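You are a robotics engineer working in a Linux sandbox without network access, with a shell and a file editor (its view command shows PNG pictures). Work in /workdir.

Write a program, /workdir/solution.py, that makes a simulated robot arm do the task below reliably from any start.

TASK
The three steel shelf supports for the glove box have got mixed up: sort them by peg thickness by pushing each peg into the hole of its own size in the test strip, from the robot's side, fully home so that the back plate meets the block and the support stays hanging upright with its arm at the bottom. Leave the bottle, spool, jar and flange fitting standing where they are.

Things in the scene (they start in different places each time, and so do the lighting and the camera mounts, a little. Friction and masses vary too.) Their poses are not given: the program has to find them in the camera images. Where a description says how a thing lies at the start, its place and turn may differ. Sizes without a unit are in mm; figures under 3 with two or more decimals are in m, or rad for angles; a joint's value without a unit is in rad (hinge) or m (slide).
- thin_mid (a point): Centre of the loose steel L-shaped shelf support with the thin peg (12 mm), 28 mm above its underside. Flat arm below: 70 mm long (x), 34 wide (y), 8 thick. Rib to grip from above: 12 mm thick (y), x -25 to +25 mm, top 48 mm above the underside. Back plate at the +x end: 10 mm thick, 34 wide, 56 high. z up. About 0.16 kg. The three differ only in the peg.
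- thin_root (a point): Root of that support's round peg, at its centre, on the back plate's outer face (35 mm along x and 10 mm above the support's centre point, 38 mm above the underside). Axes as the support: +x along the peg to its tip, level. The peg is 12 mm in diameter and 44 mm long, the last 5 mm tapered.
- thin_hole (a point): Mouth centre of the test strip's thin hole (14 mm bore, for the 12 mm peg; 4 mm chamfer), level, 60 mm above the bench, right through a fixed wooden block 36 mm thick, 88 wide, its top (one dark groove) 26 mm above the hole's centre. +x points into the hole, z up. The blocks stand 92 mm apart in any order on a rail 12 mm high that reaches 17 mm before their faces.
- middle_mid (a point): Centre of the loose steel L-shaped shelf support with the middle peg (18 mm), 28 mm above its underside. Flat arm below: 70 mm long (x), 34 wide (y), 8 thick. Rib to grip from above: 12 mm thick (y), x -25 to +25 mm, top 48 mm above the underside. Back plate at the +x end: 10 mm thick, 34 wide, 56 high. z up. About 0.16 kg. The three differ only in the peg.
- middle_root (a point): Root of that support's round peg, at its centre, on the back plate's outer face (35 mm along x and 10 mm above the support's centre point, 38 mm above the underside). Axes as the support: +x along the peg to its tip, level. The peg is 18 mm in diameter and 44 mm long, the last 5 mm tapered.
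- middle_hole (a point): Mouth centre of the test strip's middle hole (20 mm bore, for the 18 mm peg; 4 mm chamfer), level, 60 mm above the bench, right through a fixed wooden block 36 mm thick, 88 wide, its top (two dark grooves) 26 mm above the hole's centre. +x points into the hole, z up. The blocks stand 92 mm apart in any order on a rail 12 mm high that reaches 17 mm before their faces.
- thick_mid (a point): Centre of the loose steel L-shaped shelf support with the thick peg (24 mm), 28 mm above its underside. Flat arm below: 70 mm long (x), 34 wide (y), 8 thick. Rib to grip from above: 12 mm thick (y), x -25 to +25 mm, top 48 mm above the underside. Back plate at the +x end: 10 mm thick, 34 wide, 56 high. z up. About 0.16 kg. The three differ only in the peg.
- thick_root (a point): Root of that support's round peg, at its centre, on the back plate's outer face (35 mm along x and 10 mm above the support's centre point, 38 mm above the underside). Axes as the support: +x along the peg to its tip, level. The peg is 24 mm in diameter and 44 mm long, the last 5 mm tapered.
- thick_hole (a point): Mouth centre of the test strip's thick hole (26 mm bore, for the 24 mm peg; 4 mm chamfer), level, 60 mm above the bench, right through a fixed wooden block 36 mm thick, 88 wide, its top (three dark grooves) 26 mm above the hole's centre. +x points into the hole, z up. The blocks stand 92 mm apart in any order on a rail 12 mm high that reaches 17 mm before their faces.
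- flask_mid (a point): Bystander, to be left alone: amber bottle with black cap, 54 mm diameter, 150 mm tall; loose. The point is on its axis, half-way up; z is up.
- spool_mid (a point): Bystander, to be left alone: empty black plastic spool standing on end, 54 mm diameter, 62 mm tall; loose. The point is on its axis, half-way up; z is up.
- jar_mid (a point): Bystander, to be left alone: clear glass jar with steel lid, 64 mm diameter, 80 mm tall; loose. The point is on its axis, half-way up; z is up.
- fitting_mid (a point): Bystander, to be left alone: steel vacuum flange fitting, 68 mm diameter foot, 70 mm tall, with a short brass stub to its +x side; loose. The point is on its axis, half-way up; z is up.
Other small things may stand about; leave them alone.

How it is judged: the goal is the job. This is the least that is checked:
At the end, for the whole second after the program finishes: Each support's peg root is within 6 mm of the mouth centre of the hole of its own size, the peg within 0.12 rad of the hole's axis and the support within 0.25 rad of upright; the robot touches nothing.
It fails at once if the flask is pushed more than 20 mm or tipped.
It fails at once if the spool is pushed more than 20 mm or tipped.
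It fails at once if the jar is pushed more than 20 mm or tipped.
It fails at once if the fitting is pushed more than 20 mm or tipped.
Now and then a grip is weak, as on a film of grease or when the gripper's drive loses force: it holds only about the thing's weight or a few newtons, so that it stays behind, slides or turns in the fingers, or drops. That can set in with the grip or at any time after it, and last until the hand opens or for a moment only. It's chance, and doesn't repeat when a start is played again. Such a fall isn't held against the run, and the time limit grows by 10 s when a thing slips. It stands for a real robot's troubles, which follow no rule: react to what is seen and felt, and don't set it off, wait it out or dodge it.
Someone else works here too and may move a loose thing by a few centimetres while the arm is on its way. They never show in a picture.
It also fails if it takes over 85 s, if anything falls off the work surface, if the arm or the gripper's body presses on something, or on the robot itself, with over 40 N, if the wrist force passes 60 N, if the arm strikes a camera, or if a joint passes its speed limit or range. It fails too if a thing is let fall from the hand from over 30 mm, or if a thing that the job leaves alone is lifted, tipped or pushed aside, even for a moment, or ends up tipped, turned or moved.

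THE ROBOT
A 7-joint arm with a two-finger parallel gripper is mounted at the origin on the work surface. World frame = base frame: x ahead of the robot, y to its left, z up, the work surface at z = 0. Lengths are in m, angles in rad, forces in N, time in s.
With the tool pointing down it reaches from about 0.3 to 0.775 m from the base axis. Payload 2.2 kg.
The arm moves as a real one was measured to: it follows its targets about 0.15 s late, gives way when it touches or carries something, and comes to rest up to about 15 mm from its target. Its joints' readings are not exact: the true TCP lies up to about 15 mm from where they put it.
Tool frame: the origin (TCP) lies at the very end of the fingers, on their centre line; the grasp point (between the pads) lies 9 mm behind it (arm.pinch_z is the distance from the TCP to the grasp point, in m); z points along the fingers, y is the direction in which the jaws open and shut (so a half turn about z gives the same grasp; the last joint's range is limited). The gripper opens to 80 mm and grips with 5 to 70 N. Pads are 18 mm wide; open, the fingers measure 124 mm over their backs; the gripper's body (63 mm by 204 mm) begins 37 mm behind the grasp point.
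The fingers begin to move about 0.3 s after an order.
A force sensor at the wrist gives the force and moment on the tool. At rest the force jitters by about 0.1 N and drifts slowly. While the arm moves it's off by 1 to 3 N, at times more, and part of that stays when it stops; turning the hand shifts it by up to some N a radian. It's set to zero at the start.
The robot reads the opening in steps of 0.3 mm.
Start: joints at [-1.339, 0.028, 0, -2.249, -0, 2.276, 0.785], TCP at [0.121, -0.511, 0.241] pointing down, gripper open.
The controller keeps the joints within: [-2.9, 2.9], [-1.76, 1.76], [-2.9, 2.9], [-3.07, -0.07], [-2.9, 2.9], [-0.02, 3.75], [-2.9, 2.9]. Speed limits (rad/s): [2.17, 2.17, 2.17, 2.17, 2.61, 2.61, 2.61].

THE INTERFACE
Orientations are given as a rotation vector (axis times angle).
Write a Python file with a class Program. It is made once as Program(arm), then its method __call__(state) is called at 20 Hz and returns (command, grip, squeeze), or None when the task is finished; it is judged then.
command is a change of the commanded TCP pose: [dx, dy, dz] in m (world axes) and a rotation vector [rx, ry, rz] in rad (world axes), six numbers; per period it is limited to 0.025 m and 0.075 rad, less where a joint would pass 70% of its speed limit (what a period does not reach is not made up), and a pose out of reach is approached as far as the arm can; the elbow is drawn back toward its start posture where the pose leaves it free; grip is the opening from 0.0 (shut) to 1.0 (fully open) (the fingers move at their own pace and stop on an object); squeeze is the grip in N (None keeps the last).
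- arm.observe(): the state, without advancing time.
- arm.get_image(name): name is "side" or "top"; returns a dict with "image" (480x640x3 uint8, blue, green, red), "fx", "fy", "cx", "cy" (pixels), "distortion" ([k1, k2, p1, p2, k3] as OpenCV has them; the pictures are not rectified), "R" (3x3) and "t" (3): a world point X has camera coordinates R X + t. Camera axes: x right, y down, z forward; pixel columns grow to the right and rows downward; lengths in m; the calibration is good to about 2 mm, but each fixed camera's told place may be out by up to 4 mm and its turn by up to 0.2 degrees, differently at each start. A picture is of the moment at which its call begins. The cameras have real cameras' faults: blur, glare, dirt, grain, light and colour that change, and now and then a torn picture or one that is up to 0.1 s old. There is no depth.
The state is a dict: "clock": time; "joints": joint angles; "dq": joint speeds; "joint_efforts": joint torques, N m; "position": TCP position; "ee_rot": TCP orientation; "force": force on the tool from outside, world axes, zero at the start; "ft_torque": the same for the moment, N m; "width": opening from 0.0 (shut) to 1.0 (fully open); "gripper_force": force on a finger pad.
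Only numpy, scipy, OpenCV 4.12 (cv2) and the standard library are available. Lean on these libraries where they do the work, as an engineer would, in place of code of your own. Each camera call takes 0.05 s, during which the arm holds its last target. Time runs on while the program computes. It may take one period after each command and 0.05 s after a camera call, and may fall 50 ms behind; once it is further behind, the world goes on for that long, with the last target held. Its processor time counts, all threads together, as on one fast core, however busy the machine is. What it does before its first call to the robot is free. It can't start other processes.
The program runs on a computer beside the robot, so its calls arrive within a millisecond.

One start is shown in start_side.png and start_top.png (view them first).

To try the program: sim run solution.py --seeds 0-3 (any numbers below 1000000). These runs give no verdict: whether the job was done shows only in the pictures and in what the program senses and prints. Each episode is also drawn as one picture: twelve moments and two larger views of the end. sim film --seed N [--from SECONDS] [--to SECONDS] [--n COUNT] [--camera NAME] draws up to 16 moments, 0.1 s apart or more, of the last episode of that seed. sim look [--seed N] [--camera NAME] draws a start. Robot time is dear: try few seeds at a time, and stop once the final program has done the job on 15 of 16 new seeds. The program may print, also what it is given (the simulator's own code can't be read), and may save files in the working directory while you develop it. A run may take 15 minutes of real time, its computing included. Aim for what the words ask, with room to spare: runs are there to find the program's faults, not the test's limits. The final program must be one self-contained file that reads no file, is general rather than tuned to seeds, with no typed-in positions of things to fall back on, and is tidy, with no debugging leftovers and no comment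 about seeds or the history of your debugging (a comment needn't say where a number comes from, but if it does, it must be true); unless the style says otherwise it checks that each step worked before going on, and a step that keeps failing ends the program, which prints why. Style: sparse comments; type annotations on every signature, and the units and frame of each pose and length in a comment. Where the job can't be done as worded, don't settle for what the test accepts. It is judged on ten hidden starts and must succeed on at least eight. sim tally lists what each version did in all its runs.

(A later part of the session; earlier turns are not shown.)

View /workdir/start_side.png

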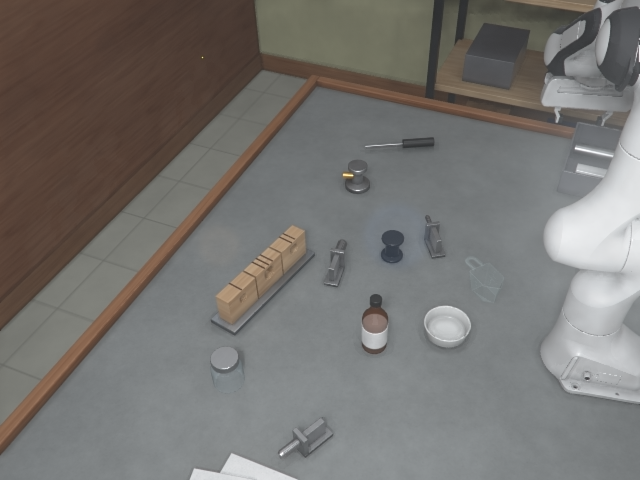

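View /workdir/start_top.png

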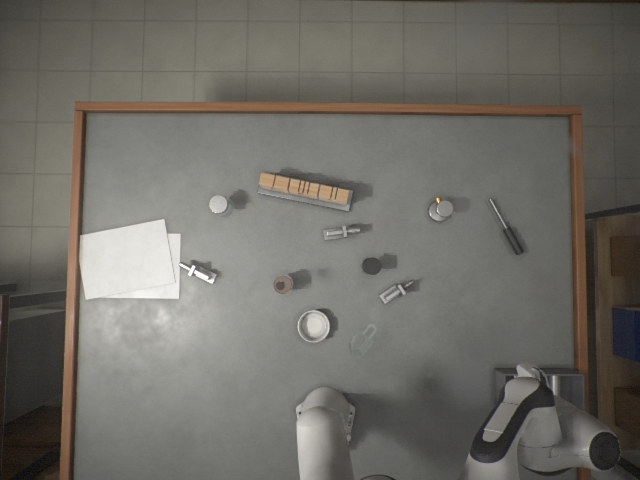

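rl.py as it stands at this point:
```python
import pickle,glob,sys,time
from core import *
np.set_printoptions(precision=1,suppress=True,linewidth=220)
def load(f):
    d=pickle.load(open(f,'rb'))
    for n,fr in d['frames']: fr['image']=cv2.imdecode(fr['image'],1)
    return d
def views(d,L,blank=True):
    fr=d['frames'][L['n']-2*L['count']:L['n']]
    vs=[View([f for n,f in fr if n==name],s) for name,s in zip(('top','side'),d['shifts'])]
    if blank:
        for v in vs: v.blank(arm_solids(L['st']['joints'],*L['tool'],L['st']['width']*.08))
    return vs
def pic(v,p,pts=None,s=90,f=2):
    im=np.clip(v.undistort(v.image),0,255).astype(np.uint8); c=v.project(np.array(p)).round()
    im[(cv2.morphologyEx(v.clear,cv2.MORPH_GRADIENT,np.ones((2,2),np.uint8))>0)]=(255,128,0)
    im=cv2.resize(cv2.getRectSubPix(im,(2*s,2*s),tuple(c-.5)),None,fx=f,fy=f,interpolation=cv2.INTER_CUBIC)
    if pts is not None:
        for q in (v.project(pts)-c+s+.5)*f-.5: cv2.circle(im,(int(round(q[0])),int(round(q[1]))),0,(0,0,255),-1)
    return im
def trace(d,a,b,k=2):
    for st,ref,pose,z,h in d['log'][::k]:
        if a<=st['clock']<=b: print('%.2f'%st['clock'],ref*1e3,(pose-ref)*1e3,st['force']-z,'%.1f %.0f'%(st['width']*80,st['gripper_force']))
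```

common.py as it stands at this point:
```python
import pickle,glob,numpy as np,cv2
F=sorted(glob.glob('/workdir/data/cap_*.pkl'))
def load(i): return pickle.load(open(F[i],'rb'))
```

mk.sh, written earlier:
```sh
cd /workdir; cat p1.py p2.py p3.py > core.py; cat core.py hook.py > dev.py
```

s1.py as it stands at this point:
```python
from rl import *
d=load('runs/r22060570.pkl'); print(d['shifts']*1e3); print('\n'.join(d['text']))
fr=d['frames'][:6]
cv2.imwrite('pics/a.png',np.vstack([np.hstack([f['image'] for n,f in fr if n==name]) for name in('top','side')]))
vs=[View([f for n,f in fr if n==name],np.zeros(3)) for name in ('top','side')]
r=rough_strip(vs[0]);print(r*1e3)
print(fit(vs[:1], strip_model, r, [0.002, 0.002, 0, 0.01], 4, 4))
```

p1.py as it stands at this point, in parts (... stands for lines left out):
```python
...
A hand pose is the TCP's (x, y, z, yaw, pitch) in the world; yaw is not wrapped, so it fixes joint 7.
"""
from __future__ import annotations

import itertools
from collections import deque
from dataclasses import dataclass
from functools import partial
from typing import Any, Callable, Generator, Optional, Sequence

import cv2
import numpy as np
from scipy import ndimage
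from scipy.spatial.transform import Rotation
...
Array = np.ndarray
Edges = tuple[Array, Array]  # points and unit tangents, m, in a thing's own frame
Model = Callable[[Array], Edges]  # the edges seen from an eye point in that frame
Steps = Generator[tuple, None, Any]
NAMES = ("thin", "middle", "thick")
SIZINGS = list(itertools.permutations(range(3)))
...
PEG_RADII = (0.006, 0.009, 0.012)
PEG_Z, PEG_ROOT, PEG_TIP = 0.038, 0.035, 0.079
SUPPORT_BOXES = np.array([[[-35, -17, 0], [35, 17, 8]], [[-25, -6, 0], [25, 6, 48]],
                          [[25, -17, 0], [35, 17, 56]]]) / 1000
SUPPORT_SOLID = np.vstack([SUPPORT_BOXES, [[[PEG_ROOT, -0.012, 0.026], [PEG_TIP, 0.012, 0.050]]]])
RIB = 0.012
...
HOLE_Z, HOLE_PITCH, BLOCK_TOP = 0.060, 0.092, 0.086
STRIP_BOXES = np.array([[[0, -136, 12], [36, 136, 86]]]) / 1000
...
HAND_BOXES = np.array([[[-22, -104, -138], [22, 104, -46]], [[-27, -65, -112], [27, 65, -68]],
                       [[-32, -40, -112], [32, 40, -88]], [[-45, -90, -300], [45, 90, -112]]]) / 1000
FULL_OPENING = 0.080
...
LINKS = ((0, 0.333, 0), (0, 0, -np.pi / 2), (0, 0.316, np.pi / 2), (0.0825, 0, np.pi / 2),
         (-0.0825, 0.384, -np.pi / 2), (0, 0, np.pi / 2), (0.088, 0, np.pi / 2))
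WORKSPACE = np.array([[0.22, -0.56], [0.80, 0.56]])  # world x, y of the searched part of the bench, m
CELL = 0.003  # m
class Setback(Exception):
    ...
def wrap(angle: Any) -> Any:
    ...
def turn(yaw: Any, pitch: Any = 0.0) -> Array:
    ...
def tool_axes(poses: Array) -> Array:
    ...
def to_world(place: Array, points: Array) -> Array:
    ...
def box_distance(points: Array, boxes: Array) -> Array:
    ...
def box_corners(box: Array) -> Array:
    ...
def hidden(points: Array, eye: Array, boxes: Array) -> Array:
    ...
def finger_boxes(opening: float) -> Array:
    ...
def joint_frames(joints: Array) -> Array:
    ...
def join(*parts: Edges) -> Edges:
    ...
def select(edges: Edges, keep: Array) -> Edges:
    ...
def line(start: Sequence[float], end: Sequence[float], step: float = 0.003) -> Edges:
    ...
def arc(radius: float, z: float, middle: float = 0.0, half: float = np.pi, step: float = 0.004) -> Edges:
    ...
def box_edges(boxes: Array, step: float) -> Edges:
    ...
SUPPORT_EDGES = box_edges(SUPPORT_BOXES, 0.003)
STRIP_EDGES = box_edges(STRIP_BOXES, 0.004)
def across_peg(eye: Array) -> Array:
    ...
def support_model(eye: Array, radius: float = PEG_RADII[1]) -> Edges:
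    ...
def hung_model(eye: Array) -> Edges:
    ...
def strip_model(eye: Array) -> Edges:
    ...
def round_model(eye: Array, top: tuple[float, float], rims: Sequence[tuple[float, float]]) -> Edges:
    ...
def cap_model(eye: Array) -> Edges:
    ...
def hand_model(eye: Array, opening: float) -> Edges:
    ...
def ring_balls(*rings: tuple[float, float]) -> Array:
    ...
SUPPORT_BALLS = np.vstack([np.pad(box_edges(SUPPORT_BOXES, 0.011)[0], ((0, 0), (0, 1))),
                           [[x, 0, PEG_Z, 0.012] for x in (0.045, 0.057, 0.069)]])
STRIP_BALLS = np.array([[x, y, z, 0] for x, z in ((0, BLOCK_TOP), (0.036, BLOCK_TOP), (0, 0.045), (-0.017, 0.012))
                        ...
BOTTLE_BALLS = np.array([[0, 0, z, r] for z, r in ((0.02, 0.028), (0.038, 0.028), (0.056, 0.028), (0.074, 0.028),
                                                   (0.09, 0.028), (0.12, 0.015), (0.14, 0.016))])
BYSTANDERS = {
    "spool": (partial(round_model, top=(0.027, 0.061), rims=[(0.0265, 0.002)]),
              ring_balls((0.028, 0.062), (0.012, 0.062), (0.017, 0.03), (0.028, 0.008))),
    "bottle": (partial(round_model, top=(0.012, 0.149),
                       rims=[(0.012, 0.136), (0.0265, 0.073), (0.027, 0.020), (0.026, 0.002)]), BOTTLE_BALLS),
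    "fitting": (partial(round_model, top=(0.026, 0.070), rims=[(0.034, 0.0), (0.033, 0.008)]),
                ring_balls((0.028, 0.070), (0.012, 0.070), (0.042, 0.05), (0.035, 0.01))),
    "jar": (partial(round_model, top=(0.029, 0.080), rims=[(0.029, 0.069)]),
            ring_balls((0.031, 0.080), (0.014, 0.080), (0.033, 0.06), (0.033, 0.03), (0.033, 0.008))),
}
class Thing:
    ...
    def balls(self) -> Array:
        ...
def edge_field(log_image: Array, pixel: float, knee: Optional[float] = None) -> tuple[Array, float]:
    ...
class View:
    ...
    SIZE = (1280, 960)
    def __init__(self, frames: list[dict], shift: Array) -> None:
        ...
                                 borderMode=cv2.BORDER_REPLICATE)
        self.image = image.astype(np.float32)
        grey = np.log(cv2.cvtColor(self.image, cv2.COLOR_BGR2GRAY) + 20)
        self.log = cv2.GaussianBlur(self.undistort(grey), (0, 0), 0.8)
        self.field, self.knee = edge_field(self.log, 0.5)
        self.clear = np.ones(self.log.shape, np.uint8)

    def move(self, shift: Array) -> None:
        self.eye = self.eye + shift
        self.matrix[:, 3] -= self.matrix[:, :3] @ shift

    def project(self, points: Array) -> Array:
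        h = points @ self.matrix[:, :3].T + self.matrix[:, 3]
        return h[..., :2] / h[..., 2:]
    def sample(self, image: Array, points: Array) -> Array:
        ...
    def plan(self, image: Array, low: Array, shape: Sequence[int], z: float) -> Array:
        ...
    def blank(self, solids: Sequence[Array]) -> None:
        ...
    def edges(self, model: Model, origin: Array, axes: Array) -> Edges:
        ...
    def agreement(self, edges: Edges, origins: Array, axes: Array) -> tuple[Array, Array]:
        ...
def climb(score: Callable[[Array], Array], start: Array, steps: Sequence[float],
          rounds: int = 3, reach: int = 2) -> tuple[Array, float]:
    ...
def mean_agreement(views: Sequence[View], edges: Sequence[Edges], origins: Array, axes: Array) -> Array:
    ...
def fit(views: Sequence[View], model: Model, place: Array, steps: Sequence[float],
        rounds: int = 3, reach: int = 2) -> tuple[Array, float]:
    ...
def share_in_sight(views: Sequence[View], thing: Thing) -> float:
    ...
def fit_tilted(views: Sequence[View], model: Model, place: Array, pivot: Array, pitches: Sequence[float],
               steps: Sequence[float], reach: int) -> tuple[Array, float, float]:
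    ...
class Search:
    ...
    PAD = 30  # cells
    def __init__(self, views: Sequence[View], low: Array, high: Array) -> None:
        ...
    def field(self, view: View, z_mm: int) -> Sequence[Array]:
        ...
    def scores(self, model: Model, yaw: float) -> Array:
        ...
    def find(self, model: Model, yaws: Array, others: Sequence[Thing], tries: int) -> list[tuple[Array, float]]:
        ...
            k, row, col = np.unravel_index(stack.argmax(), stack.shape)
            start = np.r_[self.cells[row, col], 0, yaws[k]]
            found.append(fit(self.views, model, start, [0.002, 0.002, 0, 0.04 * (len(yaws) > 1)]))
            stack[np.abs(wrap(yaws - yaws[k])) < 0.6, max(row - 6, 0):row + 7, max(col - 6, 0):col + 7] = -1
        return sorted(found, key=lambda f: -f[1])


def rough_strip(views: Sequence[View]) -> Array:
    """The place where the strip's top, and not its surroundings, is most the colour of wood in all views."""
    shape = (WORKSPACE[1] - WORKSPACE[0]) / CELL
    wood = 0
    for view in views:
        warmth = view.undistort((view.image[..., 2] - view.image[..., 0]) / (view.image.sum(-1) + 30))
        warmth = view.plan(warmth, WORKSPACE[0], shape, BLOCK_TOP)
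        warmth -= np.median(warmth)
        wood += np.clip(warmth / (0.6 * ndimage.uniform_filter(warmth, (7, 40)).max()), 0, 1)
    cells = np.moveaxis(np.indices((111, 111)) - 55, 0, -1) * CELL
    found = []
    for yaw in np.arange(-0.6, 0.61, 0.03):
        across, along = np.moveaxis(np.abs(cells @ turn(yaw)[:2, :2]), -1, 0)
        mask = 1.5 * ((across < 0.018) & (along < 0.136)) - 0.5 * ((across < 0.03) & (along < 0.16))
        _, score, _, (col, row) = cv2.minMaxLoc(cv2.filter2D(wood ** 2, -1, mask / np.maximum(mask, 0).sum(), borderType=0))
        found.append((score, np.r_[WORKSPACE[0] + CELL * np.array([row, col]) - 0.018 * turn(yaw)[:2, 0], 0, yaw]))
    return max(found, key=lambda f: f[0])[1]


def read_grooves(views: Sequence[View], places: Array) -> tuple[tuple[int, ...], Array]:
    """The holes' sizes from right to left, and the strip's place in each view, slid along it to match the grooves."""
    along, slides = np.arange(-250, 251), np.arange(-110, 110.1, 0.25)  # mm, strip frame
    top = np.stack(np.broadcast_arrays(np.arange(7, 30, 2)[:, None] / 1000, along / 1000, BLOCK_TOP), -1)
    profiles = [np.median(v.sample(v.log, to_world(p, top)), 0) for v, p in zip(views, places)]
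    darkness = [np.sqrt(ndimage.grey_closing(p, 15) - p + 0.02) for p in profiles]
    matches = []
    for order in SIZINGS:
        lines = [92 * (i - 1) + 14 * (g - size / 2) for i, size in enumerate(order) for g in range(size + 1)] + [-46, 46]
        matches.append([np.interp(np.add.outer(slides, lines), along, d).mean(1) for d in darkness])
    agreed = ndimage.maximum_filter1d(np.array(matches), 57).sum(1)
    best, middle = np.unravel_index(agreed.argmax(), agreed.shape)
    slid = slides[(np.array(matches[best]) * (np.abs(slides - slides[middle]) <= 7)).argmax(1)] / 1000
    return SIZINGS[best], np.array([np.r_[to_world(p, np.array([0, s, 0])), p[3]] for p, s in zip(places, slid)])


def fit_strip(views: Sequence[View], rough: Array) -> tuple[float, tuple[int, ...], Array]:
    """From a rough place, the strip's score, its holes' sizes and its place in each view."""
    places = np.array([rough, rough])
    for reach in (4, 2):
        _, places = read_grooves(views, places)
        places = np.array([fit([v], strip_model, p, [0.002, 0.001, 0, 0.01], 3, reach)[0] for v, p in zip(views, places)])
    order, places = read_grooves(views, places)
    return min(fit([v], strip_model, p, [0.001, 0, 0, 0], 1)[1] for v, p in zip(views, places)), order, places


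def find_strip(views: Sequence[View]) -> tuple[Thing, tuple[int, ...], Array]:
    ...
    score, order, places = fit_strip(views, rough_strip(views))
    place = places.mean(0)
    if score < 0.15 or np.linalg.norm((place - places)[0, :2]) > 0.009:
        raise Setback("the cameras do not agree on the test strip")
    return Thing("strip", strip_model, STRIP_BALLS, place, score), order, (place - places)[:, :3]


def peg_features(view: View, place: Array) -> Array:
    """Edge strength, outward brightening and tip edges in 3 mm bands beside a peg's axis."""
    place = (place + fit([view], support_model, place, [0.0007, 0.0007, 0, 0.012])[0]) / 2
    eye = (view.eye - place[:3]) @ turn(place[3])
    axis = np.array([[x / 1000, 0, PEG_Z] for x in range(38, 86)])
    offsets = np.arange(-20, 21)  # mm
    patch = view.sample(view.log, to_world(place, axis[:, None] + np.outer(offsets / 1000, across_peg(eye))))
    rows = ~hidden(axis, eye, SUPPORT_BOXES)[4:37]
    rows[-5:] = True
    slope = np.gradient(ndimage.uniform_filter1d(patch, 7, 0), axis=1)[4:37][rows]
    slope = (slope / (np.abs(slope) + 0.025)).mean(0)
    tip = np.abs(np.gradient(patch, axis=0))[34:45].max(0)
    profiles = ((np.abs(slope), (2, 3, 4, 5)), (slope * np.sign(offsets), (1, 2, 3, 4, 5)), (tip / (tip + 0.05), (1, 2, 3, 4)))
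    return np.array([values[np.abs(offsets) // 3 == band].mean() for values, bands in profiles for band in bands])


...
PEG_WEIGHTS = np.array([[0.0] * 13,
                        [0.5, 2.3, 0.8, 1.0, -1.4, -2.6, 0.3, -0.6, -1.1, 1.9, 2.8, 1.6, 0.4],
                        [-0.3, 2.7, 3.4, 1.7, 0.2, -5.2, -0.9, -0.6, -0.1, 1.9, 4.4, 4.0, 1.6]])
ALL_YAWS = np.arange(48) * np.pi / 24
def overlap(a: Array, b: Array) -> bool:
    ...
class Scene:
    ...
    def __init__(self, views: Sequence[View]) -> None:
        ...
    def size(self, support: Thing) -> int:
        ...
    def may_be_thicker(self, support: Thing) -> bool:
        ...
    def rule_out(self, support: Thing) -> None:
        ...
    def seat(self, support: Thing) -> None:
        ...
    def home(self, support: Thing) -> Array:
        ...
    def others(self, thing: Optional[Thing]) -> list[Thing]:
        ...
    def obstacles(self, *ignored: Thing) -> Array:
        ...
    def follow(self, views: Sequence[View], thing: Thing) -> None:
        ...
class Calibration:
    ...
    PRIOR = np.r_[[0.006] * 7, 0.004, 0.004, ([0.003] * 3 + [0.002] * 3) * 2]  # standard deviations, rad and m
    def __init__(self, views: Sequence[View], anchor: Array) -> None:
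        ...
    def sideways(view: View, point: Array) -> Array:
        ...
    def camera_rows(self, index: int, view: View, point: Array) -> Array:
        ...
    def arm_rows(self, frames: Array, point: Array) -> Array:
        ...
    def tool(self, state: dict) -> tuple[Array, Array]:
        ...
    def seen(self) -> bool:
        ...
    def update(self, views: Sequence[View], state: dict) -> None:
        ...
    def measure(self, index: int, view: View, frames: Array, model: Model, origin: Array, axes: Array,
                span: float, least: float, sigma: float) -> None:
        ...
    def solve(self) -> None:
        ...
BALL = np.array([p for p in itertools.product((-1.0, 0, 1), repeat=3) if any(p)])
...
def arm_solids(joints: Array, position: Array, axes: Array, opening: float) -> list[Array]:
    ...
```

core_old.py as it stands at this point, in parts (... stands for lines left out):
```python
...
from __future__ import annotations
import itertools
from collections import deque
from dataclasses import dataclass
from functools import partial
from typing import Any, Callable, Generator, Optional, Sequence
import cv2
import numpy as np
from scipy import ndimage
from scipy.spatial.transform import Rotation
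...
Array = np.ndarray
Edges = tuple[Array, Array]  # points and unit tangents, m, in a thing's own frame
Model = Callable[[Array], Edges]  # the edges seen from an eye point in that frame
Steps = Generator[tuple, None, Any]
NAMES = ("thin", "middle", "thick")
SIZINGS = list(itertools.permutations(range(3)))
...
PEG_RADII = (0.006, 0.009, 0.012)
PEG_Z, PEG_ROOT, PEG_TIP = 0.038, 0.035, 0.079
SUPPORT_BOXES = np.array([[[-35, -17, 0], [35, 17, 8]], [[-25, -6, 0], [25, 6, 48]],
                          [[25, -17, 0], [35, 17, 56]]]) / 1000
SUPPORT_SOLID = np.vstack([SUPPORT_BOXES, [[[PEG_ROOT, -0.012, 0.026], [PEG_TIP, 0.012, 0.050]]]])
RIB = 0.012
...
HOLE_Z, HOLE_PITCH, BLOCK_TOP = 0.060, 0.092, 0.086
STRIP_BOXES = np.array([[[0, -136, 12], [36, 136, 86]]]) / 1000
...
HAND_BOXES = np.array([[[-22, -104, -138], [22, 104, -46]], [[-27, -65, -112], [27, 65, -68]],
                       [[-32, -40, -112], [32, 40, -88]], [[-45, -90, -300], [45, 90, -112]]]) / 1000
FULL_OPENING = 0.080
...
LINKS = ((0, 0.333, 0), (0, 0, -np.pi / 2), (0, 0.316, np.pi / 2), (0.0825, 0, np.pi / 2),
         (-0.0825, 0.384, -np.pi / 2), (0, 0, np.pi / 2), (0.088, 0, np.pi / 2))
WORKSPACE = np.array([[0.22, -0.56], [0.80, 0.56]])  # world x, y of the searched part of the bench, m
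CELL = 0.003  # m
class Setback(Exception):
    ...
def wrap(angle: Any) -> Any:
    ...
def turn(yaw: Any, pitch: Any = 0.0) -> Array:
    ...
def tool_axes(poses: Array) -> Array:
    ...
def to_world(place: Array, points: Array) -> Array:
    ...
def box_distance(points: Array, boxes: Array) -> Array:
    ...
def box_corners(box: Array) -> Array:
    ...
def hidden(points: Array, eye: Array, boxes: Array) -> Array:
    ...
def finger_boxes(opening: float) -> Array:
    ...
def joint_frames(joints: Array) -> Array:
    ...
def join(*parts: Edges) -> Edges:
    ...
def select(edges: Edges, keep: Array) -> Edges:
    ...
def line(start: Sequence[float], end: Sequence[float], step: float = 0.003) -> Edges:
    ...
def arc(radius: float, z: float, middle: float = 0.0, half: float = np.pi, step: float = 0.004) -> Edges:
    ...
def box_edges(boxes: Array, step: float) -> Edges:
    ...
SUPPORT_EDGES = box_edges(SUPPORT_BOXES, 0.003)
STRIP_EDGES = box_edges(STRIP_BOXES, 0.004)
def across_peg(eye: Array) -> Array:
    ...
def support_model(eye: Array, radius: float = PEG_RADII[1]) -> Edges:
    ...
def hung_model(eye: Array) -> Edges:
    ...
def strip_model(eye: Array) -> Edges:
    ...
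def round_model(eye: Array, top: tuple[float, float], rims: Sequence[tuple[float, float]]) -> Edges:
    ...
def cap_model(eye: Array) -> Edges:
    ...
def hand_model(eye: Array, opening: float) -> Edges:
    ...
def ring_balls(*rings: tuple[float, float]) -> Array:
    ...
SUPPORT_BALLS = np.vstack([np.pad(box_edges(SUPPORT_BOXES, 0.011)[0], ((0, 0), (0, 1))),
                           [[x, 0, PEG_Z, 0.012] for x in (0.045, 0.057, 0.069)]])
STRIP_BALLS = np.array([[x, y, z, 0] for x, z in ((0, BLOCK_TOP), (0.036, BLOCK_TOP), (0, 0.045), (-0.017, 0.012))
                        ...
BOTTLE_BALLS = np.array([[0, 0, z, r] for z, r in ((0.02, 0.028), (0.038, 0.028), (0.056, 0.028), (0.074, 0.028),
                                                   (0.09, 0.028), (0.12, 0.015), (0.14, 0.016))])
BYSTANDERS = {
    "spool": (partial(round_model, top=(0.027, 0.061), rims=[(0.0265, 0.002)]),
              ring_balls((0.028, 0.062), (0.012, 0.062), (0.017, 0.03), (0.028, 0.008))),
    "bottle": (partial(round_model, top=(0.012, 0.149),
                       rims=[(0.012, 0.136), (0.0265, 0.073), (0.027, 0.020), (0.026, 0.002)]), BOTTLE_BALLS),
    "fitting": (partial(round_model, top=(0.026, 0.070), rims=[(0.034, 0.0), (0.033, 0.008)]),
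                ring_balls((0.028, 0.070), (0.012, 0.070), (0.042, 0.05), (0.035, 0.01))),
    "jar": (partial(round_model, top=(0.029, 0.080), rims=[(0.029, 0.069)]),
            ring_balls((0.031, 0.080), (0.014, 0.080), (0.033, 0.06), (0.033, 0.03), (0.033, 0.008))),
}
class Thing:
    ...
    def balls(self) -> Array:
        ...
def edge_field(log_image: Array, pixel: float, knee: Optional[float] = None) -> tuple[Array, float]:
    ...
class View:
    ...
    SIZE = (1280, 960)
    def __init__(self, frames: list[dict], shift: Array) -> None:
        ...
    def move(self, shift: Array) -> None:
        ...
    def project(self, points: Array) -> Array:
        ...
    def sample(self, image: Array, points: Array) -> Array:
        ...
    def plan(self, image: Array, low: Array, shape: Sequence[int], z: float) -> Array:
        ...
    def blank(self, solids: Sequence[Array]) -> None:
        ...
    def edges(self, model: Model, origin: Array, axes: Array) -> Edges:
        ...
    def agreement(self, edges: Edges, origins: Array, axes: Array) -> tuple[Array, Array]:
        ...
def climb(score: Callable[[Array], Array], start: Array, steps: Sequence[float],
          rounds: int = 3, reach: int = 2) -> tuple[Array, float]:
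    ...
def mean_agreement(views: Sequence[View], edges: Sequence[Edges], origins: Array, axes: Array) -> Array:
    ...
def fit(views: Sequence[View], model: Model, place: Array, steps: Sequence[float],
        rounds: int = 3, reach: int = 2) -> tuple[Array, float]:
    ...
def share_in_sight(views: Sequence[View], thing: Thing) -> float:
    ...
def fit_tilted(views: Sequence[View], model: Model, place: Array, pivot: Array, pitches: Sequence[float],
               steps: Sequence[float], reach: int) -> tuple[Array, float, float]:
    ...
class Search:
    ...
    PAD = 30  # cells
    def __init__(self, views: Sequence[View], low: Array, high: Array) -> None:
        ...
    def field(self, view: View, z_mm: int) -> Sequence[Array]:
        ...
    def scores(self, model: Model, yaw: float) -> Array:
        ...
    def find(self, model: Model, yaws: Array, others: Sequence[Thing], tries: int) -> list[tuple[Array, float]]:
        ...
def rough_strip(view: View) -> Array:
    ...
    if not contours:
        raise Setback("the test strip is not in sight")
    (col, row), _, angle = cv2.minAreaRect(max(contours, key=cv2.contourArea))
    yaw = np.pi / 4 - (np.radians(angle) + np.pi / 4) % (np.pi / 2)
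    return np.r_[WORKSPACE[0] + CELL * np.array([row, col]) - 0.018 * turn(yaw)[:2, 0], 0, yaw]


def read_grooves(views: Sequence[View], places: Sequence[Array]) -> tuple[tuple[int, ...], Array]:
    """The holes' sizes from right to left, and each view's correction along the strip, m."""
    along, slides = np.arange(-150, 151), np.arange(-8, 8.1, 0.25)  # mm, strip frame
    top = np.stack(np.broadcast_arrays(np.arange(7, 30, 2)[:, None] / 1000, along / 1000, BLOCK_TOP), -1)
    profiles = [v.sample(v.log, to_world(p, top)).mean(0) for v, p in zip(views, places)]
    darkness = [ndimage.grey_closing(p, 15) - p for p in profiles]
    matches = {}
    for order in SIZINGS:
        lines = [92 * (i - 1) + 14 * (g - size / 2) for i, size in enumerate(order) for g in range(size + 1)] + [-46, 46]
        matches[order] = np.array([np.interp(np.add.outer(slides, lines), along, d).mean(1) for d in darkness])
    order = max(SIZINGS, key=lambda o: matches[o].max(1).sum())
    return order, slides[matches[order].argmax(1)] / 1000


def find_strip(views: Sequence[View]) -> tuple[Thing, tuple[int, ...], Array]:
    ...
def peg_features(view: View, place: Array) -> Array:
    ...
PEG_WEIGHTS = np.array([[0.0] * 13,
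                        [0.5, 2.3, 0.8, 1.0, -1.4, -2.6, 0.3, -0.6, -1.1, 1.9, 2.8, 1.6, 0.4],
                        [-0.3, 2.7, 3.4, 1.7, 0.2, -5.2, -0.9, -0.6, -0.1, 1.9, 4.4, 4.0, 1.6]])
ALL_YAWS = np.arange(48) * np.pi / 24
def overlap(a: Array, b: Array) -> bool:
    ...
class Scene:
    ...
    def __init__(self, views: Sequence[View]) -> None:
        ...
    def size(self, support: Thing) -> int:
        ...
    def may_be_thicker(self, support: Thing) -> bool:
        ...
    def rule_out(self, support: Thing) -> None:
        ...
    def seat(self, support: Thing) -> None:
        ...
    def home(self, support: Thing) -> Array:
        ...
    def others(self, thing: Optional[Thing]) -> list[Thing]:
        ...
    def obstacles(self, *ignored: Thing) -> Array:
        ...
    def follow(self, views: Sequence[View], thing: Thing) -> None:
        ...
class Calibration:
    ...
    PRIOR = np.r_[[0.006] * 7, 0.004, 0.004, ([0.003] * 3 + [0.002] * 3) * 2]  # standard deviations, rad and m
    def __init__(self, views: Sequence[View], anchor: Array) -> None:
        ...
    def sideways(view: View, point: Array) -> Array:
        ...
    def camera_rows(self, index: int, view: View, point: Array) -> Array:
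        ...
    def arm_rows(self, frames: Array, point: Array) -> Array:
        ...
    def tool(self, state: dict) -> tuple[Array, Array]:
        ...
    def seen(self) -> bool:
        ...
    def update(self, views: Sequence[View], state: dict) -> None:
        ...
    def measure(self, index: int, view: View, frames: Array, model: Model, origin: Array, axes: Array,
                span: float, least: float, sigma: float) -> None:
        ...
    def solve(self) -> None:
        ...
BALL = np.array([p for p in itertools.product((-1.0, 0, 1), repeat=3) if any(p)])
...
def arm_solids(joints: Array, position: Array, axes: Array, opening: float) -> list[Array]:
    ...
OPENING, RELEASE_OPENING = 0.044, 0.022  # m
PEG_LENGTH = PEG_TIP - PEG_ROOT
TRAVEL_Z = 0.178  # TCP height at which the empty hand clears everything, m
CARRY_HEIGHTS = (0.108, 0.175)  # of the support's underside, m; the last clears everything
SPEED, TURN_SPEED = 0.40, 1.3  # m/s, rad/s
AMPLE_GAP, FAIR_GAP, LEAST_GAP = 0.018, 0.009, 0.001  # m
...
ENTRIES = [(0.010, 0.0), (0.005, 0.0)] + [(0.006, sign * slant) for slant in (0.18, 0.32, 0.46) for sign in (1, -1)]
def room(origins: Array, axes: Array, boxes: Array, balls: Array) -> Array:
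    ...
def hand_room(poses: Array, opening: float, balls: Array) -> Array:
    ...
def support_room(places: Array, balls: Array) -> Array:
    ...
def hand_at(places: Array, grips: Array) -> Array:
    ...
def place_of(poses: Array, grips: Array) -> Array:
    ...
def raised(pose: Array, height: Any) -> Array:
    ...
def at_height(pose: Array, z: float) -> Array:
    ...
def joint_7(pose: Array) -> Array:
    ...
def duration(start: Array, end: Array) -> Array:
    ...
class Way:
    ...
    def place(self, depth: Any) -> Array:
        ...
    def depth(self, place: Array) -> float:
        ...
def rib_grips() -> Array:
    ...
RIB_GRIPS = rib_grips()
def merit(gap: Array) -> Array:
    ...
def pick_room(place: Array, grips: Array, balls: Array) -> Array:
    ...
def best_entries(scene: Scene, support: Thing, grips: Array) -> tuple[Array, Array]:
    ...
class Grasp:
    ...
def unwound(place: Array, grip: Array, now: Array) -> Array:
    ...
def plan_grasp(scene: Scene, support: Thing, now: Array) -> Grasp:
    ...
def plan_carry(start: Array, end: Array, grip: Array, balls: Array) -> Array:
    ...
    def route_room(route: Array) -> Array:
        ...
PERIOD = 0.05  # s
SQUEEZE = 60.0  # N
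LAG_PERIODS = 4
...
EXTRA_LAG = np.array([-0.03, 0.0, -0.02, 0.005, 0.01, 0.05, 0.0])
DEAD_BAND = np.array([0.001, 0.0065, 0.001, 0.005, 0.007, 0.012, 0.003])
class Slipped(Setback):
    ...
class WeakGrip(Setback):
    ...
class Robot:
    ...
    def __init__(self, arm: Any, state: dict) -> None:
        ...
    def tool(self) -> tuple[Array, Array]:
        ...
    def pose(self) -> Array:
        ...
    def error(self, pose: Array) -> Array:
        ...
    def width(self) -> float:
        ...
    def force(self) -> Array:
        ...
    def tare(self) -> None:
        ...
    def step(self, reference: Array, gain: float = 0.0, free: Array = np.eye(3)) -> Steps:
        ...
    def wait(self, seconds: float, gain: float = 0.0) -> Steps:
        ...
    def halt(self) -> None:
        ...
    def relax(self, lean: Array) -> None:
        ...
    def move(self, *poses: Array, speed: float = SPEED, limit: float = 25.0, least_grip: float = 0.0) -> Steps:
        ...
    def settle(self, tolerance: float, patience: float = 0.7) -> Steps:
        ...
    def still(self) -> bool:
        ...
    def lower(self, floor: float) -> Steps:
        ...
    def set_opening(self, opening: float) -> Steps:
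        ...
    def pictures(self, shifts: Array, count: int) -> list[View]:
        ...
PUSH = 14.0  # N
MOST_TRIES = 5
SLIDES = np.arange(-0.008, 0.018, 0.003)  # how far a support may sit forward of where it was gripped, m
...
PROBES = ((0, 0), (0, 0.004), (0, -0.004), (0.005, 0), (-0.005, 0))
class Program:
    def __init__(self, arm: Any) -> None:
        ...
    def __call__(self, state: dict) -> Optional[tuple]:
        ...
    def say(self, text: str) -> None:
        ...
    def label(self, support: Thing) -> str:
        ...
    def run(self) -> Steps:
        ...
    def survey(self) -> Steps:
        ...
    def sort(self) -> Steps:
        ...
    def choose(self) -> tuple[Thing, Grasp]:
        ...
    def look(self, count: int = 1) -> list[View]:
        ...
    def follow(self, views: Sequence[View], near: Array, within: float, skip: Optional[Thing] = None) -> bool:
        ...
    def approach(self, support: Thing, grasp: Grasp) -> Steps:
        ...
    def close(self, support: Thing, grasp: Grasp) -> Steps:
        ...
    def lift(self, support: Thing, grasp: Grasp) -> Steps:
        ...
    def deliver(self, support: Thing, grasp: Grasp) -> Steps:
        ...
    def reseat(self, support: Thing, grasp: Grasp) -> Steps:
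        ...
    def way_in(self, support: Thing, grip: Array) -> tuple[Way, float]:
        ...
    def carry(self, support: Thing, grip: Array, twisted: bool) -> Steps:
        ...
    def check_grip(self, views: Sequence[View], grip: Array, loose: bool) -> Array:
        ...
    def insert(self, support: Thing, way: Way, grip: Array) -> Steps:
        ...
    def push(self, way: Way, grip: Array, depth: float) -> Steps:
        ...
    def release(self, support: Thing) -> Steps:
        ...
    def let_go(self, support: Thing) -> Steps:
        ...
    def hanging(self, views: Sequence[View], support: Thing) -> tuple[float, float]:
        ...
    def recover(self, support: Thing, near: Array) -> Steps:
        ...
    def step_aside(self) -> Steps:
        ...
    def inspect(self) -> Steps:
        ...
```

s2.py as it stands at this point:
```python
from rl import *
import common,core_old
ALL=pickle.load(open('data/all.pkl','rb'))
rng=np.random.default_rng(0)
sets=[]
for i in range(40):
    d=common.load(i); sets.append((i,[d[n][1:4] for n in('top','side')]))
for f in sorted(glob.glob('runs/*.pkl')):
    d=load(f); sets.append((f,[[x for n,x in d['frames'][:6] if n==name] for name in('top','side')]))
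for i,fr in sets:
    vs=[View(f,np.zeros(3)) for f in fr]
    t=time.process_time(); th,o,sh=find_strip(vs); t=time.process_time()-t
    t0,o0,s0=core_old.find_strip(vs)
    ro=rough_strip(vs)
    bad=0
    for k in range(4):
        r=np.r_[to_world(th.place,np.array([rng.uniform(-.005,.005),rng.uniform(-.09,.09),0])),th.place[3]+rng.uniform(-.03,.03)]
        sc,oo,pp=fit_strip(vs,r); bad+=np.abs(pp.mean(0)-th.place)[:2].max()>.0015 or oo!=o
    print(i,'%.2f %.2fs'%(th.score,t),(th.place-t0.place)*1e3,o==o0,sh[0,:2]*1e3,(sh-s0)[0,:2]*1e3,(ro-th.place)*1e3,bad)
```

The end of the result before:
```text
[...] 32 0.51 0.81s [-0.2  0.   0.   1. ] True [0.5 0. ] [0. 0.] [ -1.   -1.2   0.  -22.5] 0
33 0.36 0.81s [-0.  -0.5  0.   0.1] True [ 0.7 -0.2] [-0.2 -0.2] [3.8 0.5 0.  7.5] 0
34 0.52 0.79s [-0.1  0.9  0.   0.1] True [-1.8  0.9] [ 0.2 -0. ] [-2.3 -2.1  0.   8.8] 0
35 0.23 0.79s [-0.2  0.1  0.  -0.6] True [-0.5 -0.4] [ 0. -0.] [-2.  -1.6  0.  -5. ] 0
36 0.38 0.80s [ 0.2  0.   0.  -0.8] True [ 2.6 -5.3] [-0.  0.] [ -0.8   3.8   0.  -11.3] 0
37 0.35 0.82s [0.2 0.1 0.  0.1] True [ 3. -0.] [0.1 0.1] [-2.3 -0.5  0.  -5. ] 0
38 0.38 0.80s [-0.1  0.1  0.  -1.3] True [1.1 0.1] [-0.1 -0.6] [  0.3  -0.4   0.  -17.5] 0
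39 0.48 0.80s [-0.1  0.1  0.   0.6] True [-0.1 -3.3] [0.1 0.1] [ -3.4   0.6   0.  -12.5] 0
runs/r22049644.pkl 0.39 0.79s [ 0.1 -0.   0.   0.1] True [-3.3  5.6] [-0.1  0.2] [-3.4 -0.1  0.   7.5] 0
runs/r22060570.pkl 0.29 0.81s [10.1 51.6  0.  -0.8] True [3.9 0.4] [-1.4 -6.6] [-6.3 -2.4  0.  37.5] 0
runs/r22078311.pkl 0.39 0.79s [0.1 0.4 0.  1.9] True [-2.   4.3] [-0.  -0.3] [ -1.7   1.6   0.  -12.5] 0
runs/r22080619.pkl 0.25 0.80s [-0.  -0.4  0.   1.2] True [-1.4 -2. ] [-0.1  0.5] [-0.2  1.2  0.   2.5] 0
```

```bash
cd /workdir && cat > s3.py <<'E'
from rl import *
import common,core_old
ims=[]
for i in (27,28,35,8):
    d=common.load(i); vs=[View(d[n][1:4],np.zeros(3)) for n in('top','side')]
    th,o,sh=core_old.find_strip(vs); row=[]
    for v,s in zip(vs,sh):
        p=th.place-np.r_[s,0]
        e=v.edges(strip_model,p[:3],turn(p[3]))
        xs=np.arange(-20,21,2)
        print(i,s*1e3,(mean_agreement([v],[e],to_world(p,np.outer(xs/1000,[1,0,0])),turn(p[3]))*100).round().astype(int))
        row.append(pic(v,p[:3]+[0.018,0,.05],to_world(p,e[0]),120,2))
    ims.append(np.vstack(row))
cv2.imwrite('pics/a.png',np.hstack(ims))
E
python3 s3.py
```

View /workdir/pics/a.png

```text
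27 [-4.3 -1.6  0. ] [ 3 13 18 14  4  3  2  0  7 30 41 33 10 -3 -4 -4 -4 -5 -6 -6 -6]
27 [4.3 1.6 0. ] [ 2  2  0  2  3  1 -1  3  9 23 34 24  4 -2 -2 -3 -2 -3 -2 -3 -2]
28 [ 0.9 -2.3  0. ] [ 1  7 17 21 19  9  6  3  1 16 22 16  5  4  0 -3 -4 -5 -6 -5 -5]
28 [-0.9  2.3  0. ] [ 0  0  2  1  4  5  3  3  3 16 34 25  4 -1 -3 -4 -5 -4 -4 -3 -1]
35 [-0.5 -0.4  0. ] [ 1 -1  2  6  5  2  6  6 11 19 22 21 15  2  8  5  0 -1 -1 -3 -3]
35 [0.5 0.4 0. ] [ 0 -2 -2  1  1 -2 -1 -2  2 27 39 28  4 -1 -2 -5 -5 -3 -3 -3 -3]
8 [-1.2 -2.5  0. ] [10 -3 -2  1  9 10  7  9 13 22 27 24 21 16  5 11  5 -1 -1 -1 -3]
8 [1.2 2.5 0. ] [10  6  3  1  3  2  6  5  5 26 42 27 -1  0  1 -3 -6 -6 -6 -8 -8]
```

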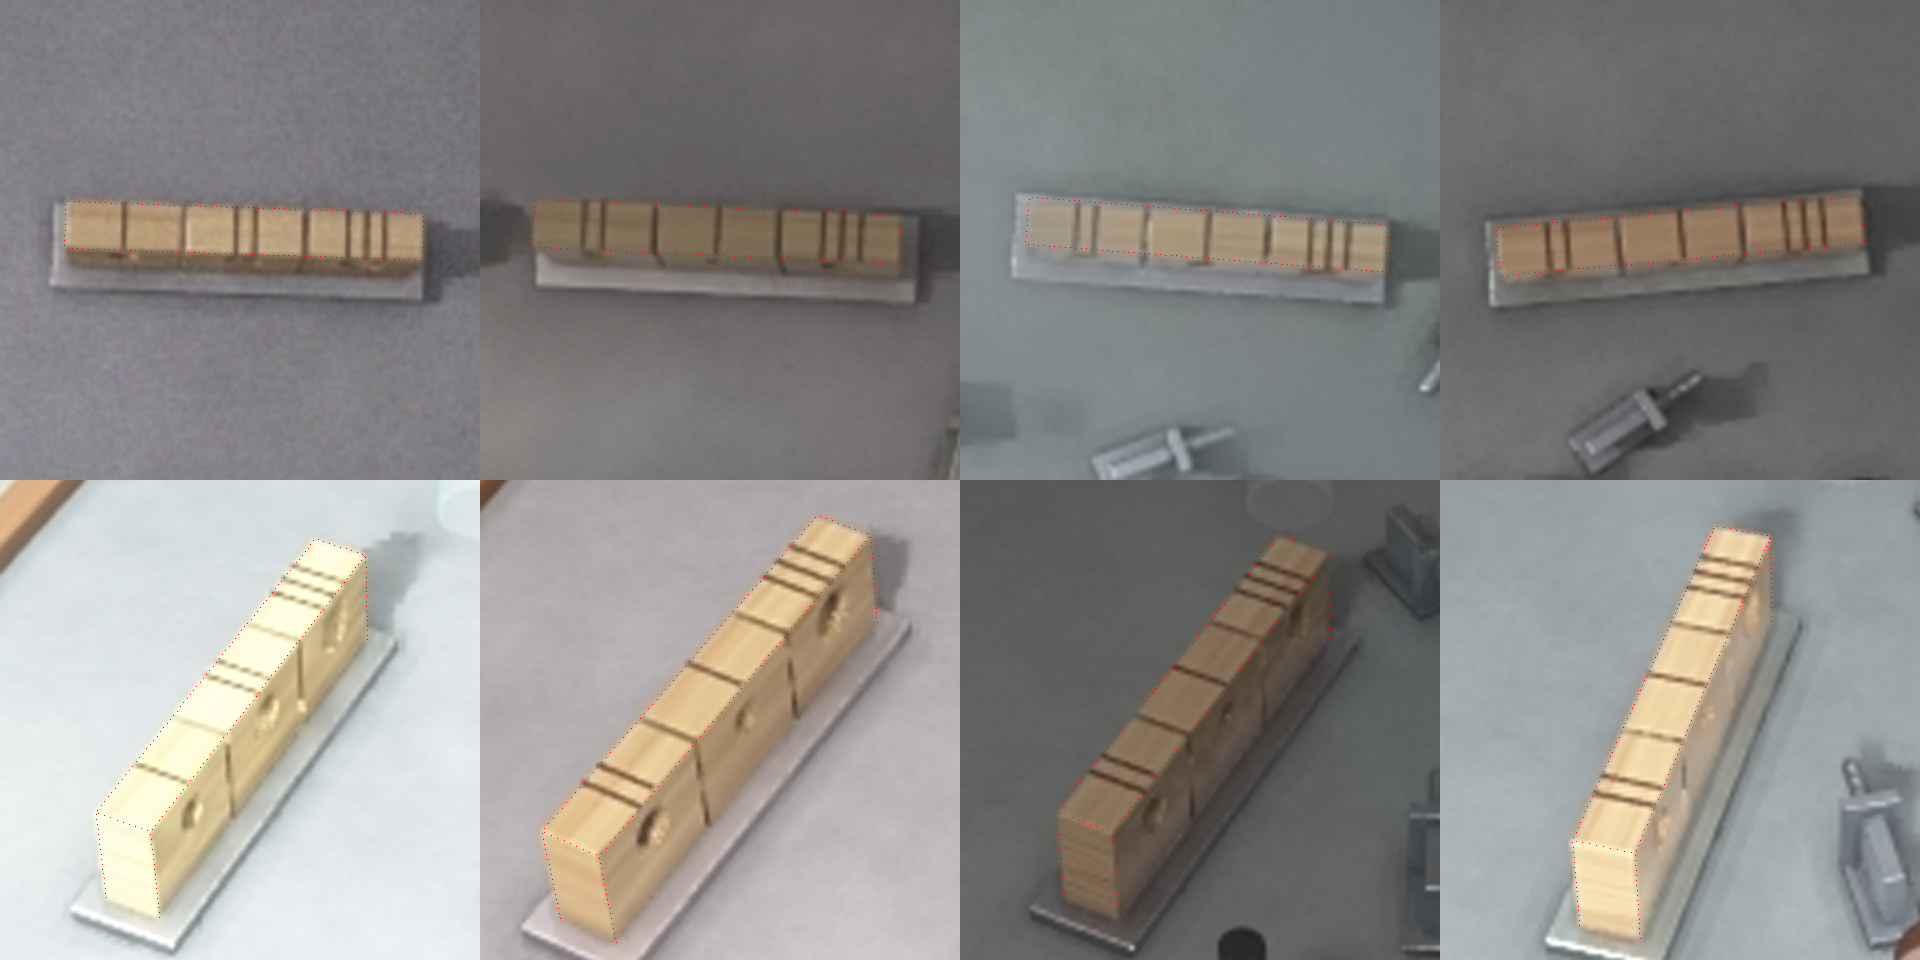

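```bash
cd /workdir && python3 - <<'E'
s=open('p1.py').read()
a=s.index('def fit_strip'); b=s.index('def peg_features')
new='''def far_edge(view: View, place: Array) -> Array:
    """The strip's place, moved across so that its far edge lies where the colour of wood ends."""
    across = np.arange(-18, 19) / 1000
    top = np.stack(np.broadcast_arrays(0.036 + across[:, None], np.arange(-0.12, 0.12, 0.004), BLOCK_TOP), -1)
    fall = ndimage.gaussian_filter1d(view.sample(view.warmth, to_world(place, top)).mean(1), 2, order=1)
    return np.r_[to_world(place, np.array([across[fall.argmin()], 0, 0])), place[3]]


def find_strip(views: Sequence[View]) -> tuple[Thing, tuple[int, ...], Array]:
    """The strip, its holes' sizes, and the shifts (world, m) that make both cameras agree on it."""
    rough = rough_strip(views)
    order, places = read_grooves(views, [far_edge(v, rough) for v in views])
    for steps in ([0.0015, 0.001, 0, 0.025], [0.001, 0.001, 0, 0.006]):
        places, scores = zip(*(fit([v], strip_model, p, steps) for v, p in zip(views, places)))
        order, places = read_grooves(views, places)
    place = places.mean(0)
    if min(scores) < 0.12 or np.linalg.norm((place - places)[0, :2]) > 0.01:
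        raise Setback("the cameras do not agree on the test strip")
    return Thing("strip", strip_model, STRIP_BALLS, place, min(scores)), order, (place - places)[:, :3]


'''
s=s[:a]+new+s[b:]
s=s.replace("def read_grooves(views: Sequence[View], places: Array)","def read_grooves(views: Sequence[View], places: Sequence[Array])")
a=s.index('def rough_strip'); b=s.index('def read_grooves')
new='''def rough_strip(views: Sequence[View]) -> Array:
    """The place where the strip's top, and not its surroundings, is most the colour of wood in all views."""
    wood = 0
    for view in views:
        warmth = view.plan(view.warmth, WORKSPACE[0], (WORKSPACE[1] - WORKSPACE[0]) / CELL, BLOCK_TOP)
        warmth = cv2.pyrDown(warmth - np.median(warmth))
        wood += np.clip(warmth / (0.6 * ndimage.uniform_filter(warmth, (4, 20)).max()), 0, 1)
    cells = np.moveaxis(np.indices((57, 57)) - 28, 0, -1) * 2 * CELL
    found = []
    for yaw in np.arange(-0.6, 0.61, 0.04):
        across, along = np.moveaxis(np.abs(cells @ turn(yaw)[:2, :2]), -1, 0)
        top, around = (np.clip((x - across) / 0.006, 0, 1) * (along < y) for x, y in ((0.021, 0.136), (0.033, 0.16)))
        scores = cv2.filter2D(wood ** 2, -1, (3 * top - around) / top.sum(), borderType=cv2.BORDER_CONSTANT)
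        _, score, _, (col, row) = cv2.minMaxLoc(scores)
        found.append((score, np.r_[WORKSPACE[0] + 2 * CELL * np.array([row, col]) - 0.018 * turn(yaw)[:2, 0], 0, yaw]))
    return max(found, key=lambda f: f[0])[1]


'''
s=s[:a]+new+s[b:]
s=s.replace('''    def move(self, shift: Array) -> None:
        self.eye''','''    @cached_property
    def warmth(self) -> Array:
        """How much redder than blue each pixel is."""
        blue, green, red = cv2.split(self.image)
        return self.undistort((red - blue) / (red + green + blue + 30))

    def move(self, shift: Array) -> None:
        self.eye''').replace("from functools import partial","from functools import cached_property, partial")
open('p1.py','w').write(s)
s=open('/workdir/s2.py').read()
a=s.index("    for k in range(4)");b=s.index("    print(i")
open('/workdir/s2.py','w').write(s[:a]+s[b:])
E
sh mk.sh; python3 s2.py
```

```text
0 0.35 0.34s [-0.   0.   0.  -0.4] True [-4.9  1.7] [-0.1 -0.1] [-4.3  1.1  0.  -7.9] 0
1 0.53 0.34s [-0.1  0.   0.   0.7] True [-0.3 -2.9] [ 0.1 -0.1] [-2.6  2.   0.  20.4] 0
2 0.37 0.34s [-0.   0.1  0.  -0.2] True [0.4 3. ] [-0.1 -0.1] [-1.2 -1.   0.   6.3] 0
3 0.50 0.34s [ 0.   0.   0.  -0.1] True [-0.2 -0.7] [-0.  0.] [ 0.6 -0.7  0.   6.3] 0
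4 0.44 0.34s [ 0.2 -0.   0.  -0.2] True [1.1 2.7] [0.  0.1] [-1.   2.1  0.   5.4] 0
5 0.33 0.34s [-0.  -0.1  0.  -0.3] True [-0.4  0.2] [-0. -0.] [-12.    4.7   0.    9.5] 0
6 0.37 0.35s [ 0.  -0.1  0.   1.4] True [1.2 0.3] [-0.2  0.2] [-1.3  2.8  0.  13.4] 0
7 0.41 0.34s [0.  0.  0.  0.1] True [1.6 1.3] [-0.1 -0.1] [ -1.2  -2.4   0.  -13.2] 0
8 0.27 0.35s [ 0.  -0.   0.  -0.2] True [-1.2 -2.5] [0. 0.] [-0.2  0.9  0.   3.9] 0
9 0.41 0.34s [-0.1  0.2  0.   0.4] True [-3.2  5.5] [0.1 0. ] [-0.3 -6.3  0.   7. ] 0
10 0.39 0.35s [-0.1  0.4  0.   0.9] True [-2.   4.2] [-0.  -0.4] [ -4.5  -4.2   0.  -21.7] 0
11 0.39 0.34s [-0.4 -0.1  0.   1.7] True [1.1 0.8] [-0.4  0. ] [-0.9  1.5  0.   7.7] 0
12 0.31 0.34s [0.2 0.9 0.  0.1] True [3.8 0.3] [-0.4 -0.7] [-6.2 -5.3  0.  28.1] 0
13 0.39 0.34s [ 0.  -0.   0.  -0.2] True [-3.   0.5] [0.1 0. ] [-2.9  1.6  0.  14.8] 0
14 0.38 0.33s [0.  0.  0.  0.1] True [ 2.2 -1.7] [0.1 0. ] [-3.4  3.9  0.  14.1] 0
15 0.48 0.33s [-0.   0.3  0.   1.7] True [-2.2  0.6] [-0.1 -0.2] [ -4.6  -1.    0.  -21. ] 0
16 0.41 0.33s [0.1 0.1 0.  0.2] True [-1.   1.4] [-0.1  0.1] [  1.4  -5.1   0.  -22.7] 0
17 0.41 0.32s [-0.1 -0.   0.  -1. ] True [-2.5  2.5] [-0. -0.] [-2.4  1.9  0.  -0.8] 0
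18 0.37 0.32s [-0.2 -0.5  0.   2.8] True [ 2.3 -0.1] [0.3 0.3] [ -1.3   0.4   0.  -10.9] 0
19 0.29 0.34s [-0.  -0.5  0.   0.5] True [-5.4 -1.1] [-0.2 -0.4] [-3.3  1.8  0.   4.6] 0
20 0.45 0.32s [-0.1  0.   0.   0.1] True [ 2.9 -5.9] [0.1 0. ] [-0.3  5.1  0.  -3.9] 0
21 0.42 0.32s [-0.1 -0.   0.   0.4] True [-4.5  2.6] [-0. -0.] [ -2.7   0.3   0.  -13.2] 0
22 0.38 0.33s [0.  0.  0.  0.5] True [3.1 1.1] [-0.1  0.1] [-8.7  0.3  0.  -8.5] 0
23 0.44 0.33s [ 0.   0.   0.  -0.1] True [1.1 0.1] [ 0.2 -0. ] [ 0.6 -3.1  0.  13.2] 0
24 0.35 0.33s [ 0.  -0.   0.  -1.4] True [-0.7 -0.1] [0.2 0.9] [ -3.7   2.7   0.  -14. ] 0
25 0.33 0.33s [ 0.  -0.1  0.   0.3] True [-2.8  2. ] [-0.1  0.1] [ 1.   0.3  0.  11.7] 0
26 0.46 0.34s [-0.   0.1  0.  -0.1] True [ 3.9 -0.9] [-0.1  0. ] [-2.3 -0.9  0.   0.8] 0
27 0.35 0.33s [ 0.1 -0.   0.  -0.2] True [-4.2 -1.5] [0.1 0.1] [-12.8   2.9   0.  -30.4] 0
28 0.23 0.32s [-0.1 -0.1  0.  -0.8] True [ 0.8 -2.2] [-0.1  0.1] [  1.1   3.6   0.  -11. ] 0
29 0.42 0.32s [ 0.  -0.5  0.  -0.5] True [-3.2  1.2] [0.1 0.3] [ -2.7  -0.9   0.  -19.5] 0
30 0.44 0.32s [-0.  -0.1  0.   0.2] True [-1.4  1. ] [-0.  0.] [  0.   -2.8   0.  -19.5] 0
31 0.48 0.32s [-0.1  0.1  0.   0. ] True [-3.7  1.7] [-0.  -0.2] [ -1.2  -2.    0.  -20.4] 0
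32 0.52 0.32s [-0.   0.1  0.   0.7] True [ 0.5 -0. ] [ 0. -0.] [-1.2 -1.6  0.  -2.3] 0
33 0.36 0.32s [ 0.  -0.2  0.  -0.1] True [ 0.8 -0.4] [-0.1 -0.4] [ 3.8 -2.6  0.  -2.3] 0
34 0.52 0.31s [0.  0.5 0.  0.6] True [-2.   1.3] [-0.   0.4] [  0.6   1.6   0.  -11.7] 0
35 0.24 0.31s [ 0.1 -0.1  0.   1.3] True [-0.5 -0.4] [ 0. -0.] [0.8 1.3 0.  3.1] 0
36 0.39 0.33s [ 0.1  0.   0.  -1.8] True [ 2.5 -5.4] [-0.1 -0.1] [ -0.7   3.8   0.  -10.2] 0
37 0.36 0.33s [0.1 0.  0.  0.2] True [ 2.9 -0.2] [ 0.1 -0. ] [-2.4  2.2  0.  14.9] 0
38 0.39 0.33s [-0.1 -0.3  0.  -0.3] True [1.3 0.4] [ 0.  -0.3] [-2.7  2.7  0.   1.5] 0
39 0.50 0.33s [ 0.1 -0.5  0.   0.5] True [-0.1 -3.6] [ 0.1 -0.2] [ -0.5   1.2   0.  -12.4] 0
runs/r22049644.pkl 0.40 0.32s [-0.   0.1  0.  -0.9] True [-3.2  5.5] [-0.1  0.2] [-0.3 -6.3  0.   8.5] 0
runs/r22060570.pkl 0.30 0.33s [10.  51.6  0.  -2.1] True [3.8 0.2] [-1.5 -6.7] [-6.2 -5.1  0.  28.9] 0
runs/r22078311.pkl 0.39 0.33s [-0.1  0.4  0.   1.2] True [-2.   4.2] [-0.  -0.4] [ -4.5  -4.2   0.  -21.7] 0
runs/r22080619.pkl 0.26 0.33s [ 0.  -0.   0.  -0.2] True [-1.2 -2.5] [0. 0.] [-0.2  0.9  0.   3.9] 0
```

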